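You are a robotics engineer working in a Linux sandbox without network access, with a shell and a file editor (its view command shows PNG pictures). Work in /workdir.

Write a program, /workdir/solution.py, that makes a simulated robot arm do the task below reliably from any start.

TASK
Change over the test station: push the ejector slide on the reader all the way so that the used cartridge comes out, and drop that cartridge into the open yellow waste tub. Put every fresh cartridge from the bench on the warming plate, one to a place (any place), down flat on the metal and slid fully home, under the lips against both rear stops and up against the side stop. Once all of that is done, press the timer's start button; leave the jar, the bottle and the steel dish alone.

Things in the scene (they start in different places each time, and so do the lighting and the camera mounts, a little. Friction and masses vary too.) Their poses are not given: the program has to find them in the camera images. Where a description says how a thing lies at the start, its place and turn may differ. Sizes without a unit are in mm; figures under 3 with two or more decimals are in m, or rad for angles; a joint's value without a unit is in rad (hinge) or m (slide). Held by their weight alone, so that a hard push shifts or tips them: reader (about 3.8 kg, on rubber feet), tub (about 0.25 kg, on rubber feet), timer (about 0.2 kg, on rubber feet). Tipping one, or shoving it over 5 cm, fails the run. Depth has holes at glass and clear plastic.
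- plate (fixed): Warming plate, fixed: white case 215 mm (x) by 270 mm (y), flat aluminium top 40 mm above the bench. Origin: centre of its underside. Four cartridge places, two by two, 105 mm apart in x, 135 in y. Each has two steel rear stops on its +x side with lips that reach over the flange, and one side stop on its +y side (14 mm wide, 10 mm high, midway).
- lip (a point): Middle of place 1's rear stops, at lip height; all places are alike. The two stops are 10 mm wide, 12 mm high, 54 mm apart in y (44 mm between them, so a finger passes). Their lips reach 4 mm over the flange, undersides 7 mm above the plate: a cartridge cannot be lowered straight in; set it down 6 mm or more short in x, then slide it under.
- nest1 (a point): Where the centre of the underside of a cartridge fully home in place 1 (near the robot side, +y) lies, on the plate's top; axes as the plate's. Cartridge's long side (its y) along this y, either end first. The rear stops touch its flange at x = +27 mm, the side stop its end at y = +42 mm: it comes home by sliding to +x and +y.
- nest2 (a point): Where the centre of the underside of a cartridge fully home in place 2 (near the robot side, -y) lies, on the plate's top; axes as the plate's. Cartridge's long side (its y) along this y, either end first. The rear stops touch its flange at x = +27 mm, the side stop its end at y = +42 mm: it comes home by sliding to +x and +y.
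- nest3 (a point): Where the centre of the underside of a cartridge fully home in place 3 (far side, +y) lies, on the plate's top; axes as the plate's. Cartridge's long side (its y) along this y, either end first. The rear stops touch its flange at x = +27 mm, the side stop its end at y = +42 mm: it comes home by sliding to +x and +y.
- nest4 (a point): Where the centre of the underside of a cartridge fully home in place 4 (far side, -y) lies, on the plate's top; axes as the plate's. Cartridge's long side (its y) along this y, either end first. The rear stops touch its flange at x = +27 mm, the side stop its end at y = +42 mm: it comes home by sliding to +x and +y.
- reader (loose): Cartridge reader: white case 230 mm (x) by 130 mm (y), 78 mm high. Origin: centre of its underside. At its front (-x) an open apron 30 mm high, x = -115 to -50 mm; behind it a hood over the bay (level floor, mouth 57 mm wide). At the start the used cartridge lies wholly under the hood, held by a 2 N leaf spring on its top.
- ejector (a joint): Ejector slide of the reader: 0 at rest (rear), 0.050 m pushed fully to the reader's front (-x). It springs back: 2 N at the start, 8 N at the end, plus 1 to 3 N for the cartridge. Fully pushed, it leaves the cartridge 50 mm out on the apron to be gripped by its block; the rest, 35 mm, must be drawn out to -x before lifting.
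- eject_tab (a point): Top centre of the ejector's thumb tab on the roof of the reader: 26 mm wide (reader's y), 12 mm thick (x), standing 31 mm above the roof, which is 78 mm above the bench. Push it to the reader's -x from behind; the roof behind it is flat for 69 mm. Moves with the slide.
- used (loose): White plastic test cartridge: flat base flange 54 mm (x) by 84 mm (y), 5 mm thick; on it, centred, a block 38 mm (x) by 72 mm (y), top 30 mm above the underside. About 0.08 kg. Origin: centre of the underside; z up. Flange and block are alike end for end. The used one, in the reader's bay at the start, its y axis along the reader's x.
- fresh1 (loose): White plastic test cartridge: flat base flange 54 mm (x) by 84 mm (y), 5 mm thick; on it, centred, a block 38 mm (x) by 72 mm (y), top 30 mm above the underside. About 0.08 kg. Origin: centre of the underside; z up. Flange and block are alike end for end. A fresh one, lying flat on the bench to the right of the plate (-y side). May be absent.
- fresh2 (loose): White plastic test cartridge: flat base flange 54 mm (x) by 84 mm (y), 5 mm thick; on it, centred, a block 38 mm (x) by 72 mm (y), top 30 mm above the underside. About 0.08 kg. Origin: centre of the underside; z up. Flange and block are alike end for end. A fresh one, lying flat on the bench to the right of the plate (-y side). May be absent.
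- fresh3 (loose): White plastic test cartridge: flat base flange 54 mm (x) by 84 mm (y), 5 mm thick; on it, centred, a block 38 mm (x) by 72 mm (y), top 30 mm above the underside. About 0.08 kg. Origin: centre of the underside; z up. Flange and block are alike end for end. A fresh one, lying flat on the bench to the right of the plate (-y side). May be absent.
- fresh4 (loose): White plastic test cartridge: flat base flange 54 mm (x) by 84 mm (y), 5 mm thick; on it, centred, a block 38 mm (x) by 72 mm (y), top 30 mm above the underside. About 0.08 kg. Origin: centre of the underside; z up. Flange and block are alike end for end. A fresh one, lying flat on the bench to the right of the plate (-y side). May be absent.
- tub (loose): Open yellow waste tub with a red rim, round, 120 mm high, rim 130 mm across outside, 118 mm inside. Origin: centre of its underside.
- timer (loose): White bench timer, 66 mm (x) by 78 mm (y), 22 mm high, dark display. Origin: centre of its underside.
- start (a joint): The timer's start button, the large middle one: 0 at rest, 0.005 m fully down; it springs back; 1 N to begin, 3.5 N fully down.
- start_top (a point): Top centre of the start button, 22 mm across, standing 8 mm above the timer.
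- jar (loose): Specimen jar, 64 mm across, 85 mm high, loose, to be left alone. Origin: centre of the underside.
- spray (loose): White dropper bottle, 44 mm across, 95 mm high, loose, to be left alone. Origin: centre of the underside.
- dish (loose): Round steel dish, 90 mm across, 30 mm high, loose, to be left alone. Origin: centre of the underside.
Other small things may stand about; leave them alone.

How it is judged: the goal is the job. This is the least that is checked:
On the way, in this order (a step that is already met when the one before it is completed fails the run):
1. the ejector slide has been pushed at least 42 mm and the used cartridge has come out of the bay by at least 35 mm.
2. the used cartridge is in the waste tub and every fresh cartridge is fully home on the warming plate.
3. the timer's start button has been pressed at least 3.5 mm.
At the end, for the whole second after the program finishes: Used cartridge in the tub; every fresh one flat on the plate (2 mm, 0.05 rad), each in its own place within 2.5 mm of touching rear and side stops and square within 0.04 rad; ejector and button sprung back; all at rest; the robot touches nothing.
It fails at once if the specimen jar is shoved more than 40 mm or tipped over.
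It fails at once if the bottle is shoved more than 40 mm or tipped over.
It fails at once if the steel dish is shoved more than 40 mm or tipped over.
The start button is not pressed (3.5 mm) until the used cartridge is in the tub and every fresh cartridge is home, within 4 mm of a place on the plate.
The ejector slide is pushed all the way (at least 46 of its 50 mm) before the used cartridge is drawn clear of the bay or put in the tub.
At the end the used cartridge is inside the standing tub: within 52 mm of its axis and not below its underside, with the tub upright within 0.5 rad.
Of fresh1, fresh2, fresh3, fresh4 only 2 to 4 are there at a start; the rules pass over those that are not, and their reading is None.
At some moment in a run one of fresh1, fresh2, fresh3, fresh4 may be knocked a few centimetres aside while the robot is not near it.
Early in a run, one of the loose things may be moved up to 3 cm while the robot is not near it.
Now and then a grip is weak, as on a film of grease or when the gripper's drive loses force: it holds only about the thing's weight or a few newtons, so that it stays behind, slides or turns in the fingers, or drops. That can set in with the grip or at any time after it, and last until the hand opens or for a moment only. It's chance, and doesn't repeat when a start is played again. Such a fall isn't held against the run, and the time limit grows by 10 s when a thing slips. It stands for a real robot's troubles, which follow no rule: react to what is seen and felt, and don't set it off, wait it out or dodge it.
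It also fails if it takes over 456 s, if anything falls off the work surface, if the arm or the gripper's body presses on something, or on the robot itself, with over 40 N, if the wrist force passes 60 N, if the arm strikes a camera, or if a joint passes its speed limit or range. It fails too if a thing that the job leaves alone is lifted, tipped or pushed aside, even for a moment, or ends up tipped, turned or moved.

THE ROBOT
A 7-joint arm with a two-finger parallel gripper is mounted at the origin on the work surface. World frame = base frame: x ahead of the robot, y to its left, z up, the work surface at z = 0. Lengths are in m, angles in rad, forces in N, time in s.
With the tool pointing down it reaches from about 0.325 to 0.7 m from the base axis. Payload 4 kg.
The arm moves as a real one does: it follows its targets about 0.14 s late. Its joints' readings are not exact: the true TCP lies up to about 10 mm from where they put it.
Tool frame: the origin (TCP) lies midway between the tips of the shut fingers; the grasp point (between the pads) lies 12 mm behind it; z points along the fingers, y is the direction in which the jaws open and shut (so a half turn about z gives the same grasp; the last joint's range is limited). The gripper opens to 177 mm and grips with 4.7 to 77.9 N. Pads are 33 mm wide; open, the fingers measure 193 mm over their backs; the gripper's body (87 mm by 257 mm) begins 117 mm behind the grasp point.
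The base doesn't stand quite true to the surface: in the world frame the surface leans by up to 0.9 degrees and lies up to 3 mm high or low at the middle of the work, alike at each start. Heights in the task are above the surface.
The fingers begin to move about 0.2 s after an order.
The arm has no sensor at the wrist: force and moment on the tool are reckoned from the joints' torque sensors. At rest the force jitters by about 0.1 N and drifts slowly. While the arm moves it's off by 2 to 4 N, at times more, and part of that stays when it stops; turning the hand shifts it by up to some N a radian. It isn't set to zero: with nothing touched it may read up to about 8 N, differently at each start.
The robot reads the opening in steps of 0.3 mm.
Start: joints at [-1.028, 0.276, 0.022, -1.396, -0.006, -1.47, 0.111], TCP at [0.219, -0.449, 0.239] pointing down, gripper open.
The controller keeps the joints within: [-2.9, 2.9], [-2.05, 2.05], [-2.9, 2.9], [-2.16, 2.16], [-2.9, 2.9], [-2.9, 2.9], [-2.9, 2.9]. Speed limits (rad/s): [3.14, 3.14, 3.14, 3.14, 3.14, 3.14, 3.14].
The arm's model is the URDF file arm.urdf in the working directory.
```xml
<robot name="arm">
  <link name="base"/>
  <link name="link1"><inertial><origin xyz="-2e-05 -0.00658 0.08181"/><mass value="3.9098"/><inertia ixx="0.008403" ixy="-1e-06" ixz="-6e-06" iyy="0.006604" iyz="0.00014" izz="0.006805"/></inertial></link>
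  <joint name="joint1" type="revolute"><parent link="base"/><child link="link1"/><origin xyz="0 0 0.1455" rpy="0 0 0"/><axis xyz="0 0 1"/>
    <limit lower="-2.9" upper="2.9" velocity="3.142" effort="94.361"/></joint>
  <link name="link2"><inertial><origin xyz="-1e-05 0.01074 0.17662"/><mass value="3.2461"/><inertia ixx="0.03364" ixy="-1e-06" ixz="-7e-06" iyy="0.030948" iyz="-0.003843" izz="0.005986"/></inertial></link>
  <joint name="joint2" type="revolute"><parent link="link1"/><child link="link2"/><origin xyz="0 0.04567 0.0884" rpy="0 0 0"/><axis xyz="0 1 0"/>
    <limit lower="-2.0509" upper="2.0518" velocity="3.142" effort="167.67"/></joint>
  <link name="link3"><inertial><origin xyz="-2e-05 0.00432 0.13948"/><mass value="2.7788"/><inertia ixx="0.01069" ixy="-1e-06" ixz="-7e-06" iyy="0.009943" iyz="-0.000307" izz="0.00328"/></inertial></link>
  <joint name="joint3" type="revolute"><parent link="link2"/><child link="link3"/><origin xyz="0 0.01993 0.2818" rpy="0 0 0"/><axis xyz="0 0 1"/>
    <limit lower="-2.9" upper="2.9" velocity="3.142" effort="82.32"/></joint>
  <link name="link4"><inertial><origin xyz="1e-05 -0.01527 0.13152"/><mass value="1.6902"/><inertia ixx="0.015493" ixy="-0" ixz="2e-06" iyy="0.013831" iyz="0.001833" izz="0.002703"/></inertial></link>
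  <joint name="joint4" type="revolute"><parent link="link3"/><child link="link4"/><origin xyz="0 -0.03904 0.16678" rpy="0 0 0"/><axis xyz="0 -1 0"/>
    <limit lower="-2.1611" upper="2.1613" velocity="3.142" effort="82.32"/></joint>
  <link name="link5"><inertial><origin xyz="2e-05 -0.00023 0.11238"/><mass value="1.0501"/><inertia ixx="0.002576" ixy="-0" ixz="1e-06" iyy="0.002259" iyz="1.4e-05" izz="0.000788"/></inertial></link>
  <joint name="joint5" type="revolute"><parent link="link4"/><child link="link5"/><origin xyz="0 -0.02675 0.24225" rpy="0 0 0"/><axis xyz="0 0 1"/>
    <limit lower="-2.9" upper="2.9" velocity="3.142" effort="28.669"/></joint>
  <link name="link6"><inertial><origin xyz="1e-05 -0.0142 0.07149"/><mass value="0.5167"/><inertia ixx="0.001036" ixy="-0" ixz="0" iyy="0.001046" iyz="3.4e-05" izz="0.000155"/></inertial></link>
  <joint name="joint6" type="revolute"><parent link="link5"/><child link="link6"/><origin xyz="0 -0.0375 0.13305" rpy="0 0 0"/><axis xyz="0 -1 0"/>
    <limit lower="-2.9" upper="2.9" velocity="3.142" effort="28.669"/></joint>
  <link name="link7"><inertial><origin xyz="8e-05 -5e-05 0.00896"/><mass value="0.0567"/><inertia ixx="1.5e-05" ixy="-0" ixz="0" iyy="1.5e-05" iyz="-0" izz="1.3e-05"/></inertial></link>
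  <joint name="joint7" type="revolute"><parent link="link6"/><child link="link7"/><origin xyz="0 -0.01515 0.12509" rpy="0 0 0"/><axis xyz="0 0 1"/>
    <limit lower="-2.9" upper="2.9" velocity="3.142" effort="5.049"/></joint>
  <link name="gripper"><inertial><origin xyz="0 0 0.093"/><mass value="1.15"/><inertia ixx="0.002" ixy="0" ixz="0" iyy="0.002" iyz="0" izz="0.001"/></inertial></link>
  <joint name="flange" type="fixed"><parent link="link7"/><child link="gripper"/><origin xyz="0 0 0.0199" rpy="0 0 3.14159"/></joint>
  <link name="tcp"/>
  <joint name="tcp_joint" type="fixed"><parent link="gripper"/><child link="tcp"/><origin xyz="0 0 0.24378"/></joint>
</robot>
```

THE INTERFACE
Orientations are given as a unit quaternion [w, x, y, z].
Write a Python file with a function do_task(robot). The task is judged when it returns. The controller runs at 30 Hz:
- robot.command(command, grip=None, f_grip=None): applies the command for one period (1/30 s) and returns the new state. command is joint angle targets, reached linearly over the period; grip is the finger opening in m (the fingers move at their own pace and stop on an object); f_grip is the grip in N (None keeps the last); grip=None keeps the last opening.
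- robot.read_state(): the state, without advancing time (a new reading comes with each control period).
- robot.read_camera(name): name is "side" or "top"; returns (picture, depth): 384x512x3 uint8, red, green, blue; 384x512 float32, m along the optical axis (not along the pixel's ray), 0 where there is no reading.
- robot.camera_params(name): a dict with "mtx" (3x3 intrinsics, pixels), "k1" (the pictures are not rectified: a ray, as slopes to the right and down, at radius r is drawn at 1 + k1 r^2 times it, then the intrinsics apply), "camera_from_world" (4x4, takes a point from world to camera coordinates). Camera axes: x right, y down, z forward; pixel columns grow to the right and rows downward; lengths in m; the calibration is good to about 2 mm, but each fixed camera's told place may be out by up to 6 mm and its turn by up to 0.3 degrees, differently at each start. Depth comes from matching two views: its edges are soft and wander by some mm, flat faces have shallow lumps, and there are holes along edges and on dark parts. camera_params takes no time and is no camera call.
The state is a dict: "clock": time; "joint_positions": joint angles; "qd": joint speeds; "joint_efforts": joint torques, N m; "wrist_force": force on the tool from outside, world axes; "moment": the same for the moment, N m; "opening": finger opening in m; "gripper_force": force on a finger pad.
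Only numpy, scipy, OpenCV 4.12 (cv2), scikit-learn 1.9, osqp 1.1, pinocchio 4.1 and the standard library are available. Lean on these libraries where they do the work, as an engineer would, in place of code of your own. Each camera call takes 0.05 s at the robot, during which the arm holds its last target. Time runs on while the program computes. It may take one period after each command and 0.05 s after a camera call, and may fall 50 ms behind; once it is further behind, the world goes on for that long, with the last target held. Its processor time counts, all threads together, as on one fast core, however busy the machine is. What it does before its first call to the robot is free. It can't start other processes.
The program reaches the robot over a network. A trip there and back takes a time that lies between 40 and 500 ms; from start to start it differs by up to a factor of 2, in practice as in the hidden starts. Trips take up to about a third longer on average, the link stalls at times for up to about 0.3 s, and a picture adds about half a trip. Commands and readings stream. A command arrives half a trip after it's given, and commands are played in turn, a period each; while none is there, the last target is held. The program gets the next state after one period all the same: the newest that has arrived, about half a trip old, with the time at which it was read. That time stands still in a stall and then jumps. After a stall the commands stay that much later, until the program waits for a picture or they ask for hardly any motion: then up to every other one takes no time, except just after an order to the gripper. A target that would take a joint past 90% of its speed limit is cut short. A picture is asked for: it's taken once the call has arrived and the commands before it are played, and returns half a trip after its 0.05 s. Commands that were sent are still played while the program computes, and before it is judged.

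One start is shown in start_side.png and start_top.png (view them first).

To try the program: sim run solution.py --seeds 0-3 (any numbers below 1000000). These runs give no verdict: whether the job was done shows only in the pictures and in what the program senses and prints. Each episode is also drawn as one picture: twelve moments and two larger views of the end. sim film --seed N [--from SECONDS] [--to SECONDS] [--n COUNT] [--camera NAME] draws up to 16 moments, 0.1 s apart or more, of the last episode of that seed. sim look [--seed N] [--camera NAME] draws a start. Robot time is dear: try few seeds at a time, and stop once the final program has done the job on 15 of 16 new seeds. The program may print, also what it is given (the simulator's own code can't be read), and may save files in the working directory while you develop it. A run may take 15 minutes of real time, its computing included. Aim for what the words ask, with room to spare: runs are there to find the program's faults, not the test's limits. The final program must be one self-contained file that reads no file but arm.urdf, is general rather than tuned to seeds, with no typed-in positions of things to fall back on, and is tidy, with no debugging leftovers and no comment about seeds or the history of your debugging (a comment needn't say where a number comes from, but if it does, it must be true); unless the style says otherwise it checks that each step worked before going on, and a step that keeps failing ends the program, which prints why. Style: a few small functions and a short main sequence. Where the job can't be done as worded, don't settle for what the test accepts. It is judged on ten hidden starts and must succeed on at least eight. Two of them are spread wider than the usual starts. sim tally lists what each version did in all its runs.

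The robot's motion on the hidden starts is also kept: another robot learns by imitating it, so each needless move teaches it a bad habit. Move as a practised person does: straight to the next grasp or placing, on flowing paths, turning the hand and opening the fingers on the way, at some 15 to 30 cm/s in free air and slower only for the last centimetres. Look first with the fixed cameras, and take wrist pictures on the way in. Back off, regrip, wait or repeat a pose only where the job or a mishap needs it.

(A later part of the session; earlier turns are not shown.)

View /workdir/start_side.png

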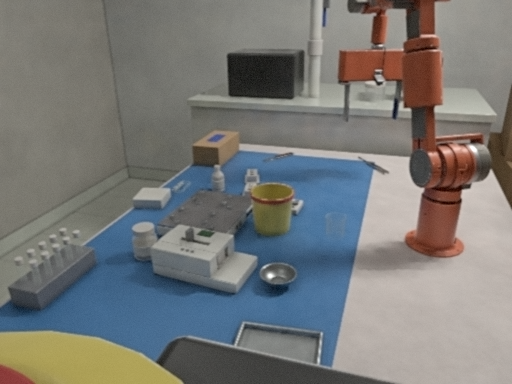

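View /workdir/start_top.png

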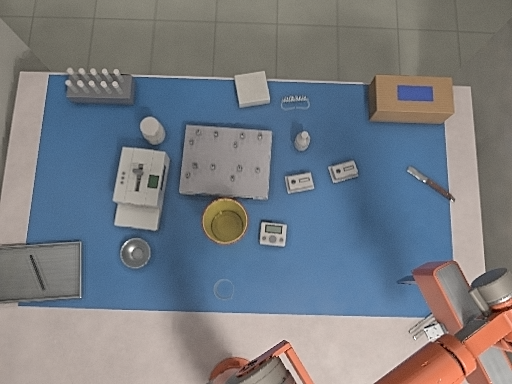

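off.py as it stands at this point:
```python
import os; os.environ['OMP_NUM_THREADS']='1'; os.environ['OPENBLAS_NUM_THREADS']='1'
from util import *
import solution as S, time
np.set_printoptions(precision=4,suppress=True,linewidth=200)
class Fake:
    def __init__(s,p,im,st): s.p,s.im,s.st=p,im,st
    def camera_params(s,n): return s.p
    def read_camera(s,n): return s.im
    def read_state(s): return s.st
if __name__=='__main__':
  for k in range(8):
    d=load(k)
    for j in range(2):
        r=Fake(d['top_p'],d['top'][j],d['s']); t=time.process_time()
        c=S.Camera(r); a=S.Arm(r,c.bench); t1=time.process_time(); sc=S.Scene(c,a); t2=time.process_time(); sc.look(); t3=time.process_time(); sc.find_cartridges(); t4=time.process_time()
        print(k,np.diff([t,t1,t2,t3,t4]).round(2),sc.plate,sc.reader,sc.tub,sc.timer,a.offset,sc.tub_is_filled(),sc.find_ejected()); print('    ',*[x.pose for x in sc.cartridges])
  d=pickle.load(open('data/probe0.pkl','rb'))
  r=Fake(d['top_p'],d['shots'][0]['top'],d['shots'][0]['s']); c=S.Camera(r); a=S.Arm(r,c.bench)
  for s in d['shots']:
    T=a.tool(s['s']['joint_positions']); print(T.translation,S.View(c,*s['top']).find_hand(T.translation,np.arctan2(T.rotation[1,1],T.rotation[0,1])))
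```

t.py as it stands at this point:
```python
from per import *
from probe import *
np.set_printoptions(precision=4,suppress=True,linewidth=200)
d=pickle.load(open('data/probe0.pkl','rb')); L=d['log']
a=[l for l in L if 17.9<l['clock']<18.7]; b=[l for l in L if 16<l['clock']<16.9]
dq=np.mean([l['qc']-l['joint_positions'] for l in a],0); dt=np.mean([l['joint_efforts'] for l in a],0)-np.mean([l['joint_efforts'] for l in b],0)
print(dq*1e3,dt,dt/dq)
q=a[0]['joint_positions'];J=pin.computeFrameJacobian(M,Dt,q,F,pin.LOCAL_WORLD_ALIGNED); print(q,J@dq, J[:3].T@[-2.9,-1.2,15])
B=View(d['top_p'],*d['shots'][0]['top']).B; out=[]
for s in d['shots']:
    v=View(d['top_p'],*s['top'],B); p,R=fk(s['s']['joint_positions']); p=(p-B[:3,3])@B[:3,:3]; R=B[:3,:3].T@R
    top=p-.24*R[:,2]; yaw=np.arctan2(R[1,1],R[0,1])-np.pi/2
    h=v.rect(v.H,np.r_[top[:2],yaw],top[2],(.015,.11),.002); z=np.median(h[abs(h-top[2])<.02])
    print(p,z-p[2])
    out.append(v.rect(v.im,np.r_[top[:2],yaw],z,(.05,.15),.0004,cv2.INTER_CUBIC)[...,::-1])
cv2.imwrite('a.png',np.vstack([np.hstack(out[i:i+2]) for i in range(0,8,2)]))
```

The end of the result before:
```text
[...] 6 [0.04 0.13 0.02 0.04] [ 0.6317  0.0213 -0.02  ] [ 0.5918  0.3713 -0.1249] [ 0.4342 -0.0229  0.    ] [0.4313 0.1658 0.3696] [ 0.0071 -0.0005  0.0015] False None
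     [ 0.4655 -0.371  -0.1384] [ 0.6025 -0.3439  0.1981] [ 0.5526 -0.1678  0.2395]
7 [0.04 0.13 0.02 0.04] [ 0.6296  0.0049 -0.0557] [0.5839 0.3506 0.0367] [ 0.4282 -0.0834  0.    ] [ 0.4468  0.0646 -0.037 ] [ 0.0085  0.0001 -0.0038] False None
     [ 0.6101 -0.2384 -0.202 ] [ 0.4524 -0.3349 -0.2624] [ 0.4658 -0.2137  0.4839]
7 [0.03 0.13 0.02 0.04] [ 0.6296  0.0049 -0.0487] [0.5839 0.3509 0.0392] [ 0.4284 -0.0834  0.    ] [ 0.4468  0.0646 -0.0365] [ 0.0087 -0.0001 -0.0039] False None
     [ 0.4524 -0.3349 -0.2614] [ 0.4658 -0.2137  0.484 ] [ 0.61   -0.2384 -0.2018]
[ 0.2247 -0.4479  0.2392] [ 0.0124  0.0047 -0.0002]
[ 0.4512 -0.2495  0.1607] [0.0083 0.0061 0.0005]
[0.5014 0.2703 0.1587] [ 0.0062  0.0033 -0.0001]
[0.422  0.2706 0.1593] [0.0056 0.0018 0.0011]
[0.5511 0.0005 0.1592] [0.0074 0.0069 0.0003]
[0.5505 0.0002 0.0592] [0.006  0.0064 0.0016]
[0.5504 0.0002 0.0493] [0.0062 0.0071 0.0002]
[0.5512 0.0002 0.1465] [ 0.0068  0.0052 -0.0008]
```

```bash
cd /workdir; cat > t.py <<'E'
from off import *
fm=S.View.fit_marks
def f(s,m,*a):
    r=fm(s,m,*a); print('c' if m is S.CARTRIDGE_MARKS else 't',round(r[0],2),end=' | '); return r
S.View.fit_marks=f
mm=S.View.match
def g(s,*a,**k):
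    r=mm(s,*a,**k); print([round(float(x[0]),2) for x in r],end=' '); return r
S.View.match=g
for k in range(8):
    d=load(k); r=Fake(d['top_p'],d['top'][0],d['s']); c=S.Camera(r); a=S.Arm(r,c.bench); sc=S.Scene(c,a); print()
E
python t.py
```

```text
[0.96] [0.95] [0.89] [0.87] [0.71] [0.87, 0.32, 0.31] t 0.91 | t 0.38 | t 0.17 | [0.94, 0.92, 0.92, 0.88, 0.66, 0.66, 0.61, 0.48] c 0.96 | c 0.96 | c 0.96 | c 0.95 | c 0.2 | c 0.2 | c 0.67 | c 0.07 | [-0.02, -0.1, -0.2, -0.2, -0.2, -0.2, -0.2, -0.2] 
[0.97] [0.95] [0.89] [0.88] [0.69] [0.85, 0.45, 0.41] t 0.92 | t 0.03 | t 0.35 | [0.89, 0.87, 0.63, 0.63, 0.58, 0.46, 0.42, 0.41] c 0.96 | c 0.96 | c 0.24 | c 0.23 | c 0.65 | c 0.27 | c -0.04 | c 0.29 | [0.27, 0.03, -0.03, -0.15, -0.19, -0.2, -0.2, -0.2] 
[0.95] [0.95] [0.86] [0.86] [0.68] [0.86, 0.37, 0.34] t 0.91 | t 0.07 | t 0.27 | [0.91, 0.91, 0.87, 0.87, 0.63, 0.61, 0.6, 0.47] c 0.96 | c 0.96 | c 0.95 | c 0.95 | c 0.21 | c 0.63 | c 0.25 | c 0.24 | [-0.04, -0.16, -0.2, -0.2, -0.2, -0.21, -0.21, -0.21] 
[0.96] [0.95] [0.87] [0.85] [0.67] [0.87, 0.32, 0.3] t 0.91 | t 0.21 | t 0.51 | [0.92, 0.9, 0.9, 0.85, 0.63, 0.61, 0.58, 0.46] c 0.96 | c 0.97 | c 0.95 | c 0.96 | c 0.19 | c 0.34 | c 0.64 | c 0.32 | [0.26, 0.12, -0.11, -0.15, -0.16, -0.2, -0.2, -0.2] 
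[0.96] [0.95] [0.86] [0.85] [0.66] [0.81, 0.39, 0.36] t 0.94 | t 0.42 | t 0.15 | [0.92, 0.91, 0.89, 0.63, 0.6, 0.6, 0.47, 0.39] c 0.95 | c 0.95 | c 0.95 | c 0.21 | c 0.2 | c 0.31 | c 0.31 | [-0.17, -0.19, -0.2, -0.2, -0.2, -0.2, -0.2, -0.2] 
[0.94] [0.95] [0.87] [0.86] [0.67] [0.86, 0.41, 0.34] t 0.93 | t 0.33 | t 0.21 | [0.91, 0.88, 0.61, 0.6, 0.57, 0.47, 0.47, 0.39] c 0.96 | c 0.96 | c 0.25 | c 0.19 | c 0.36 | c 0.35 | c 0.29 | [0.01, -0.08, -0.18, -0.2, -0.2, -0.2, -0.2, -0.21] 
[0.95] [0.94] [0.85] [0.85] [0.48] [0.88, 0.41, 0.35] t 0.93 | t 0.32 | t 0.12 | [0.9, 0.9, 0.9, 0.61, 0.61, 0.61, 0.48, 0.4] c 0.95 | c 0.94 | c 0.95 | c 0.65 | c 0.3 | c 0.3 | c 0.27 | c 0.36 | [0.23, 0.11, -0.07, -0.2, -0.2, -0.2, -0.2, -0.2] 
[0.94] [0.95] [0.88] [0.88] [0.67] [0.86, 0.34, 0.33] t 0.9 | t 0.3 | t 0.12 | [0.91, 0.91, 0.9, 0.64, 0.64, 0.62, 0.47, 0.44] c 0.96 | c 0.97 | c 0.95 | c 0.61 | c 0.07 | c 0.05 | c -0.05 | c 0.2 | [0.24, -0.02, -0.05, -0.2, -0.2, -0.2, -0.2, -0.2]
```

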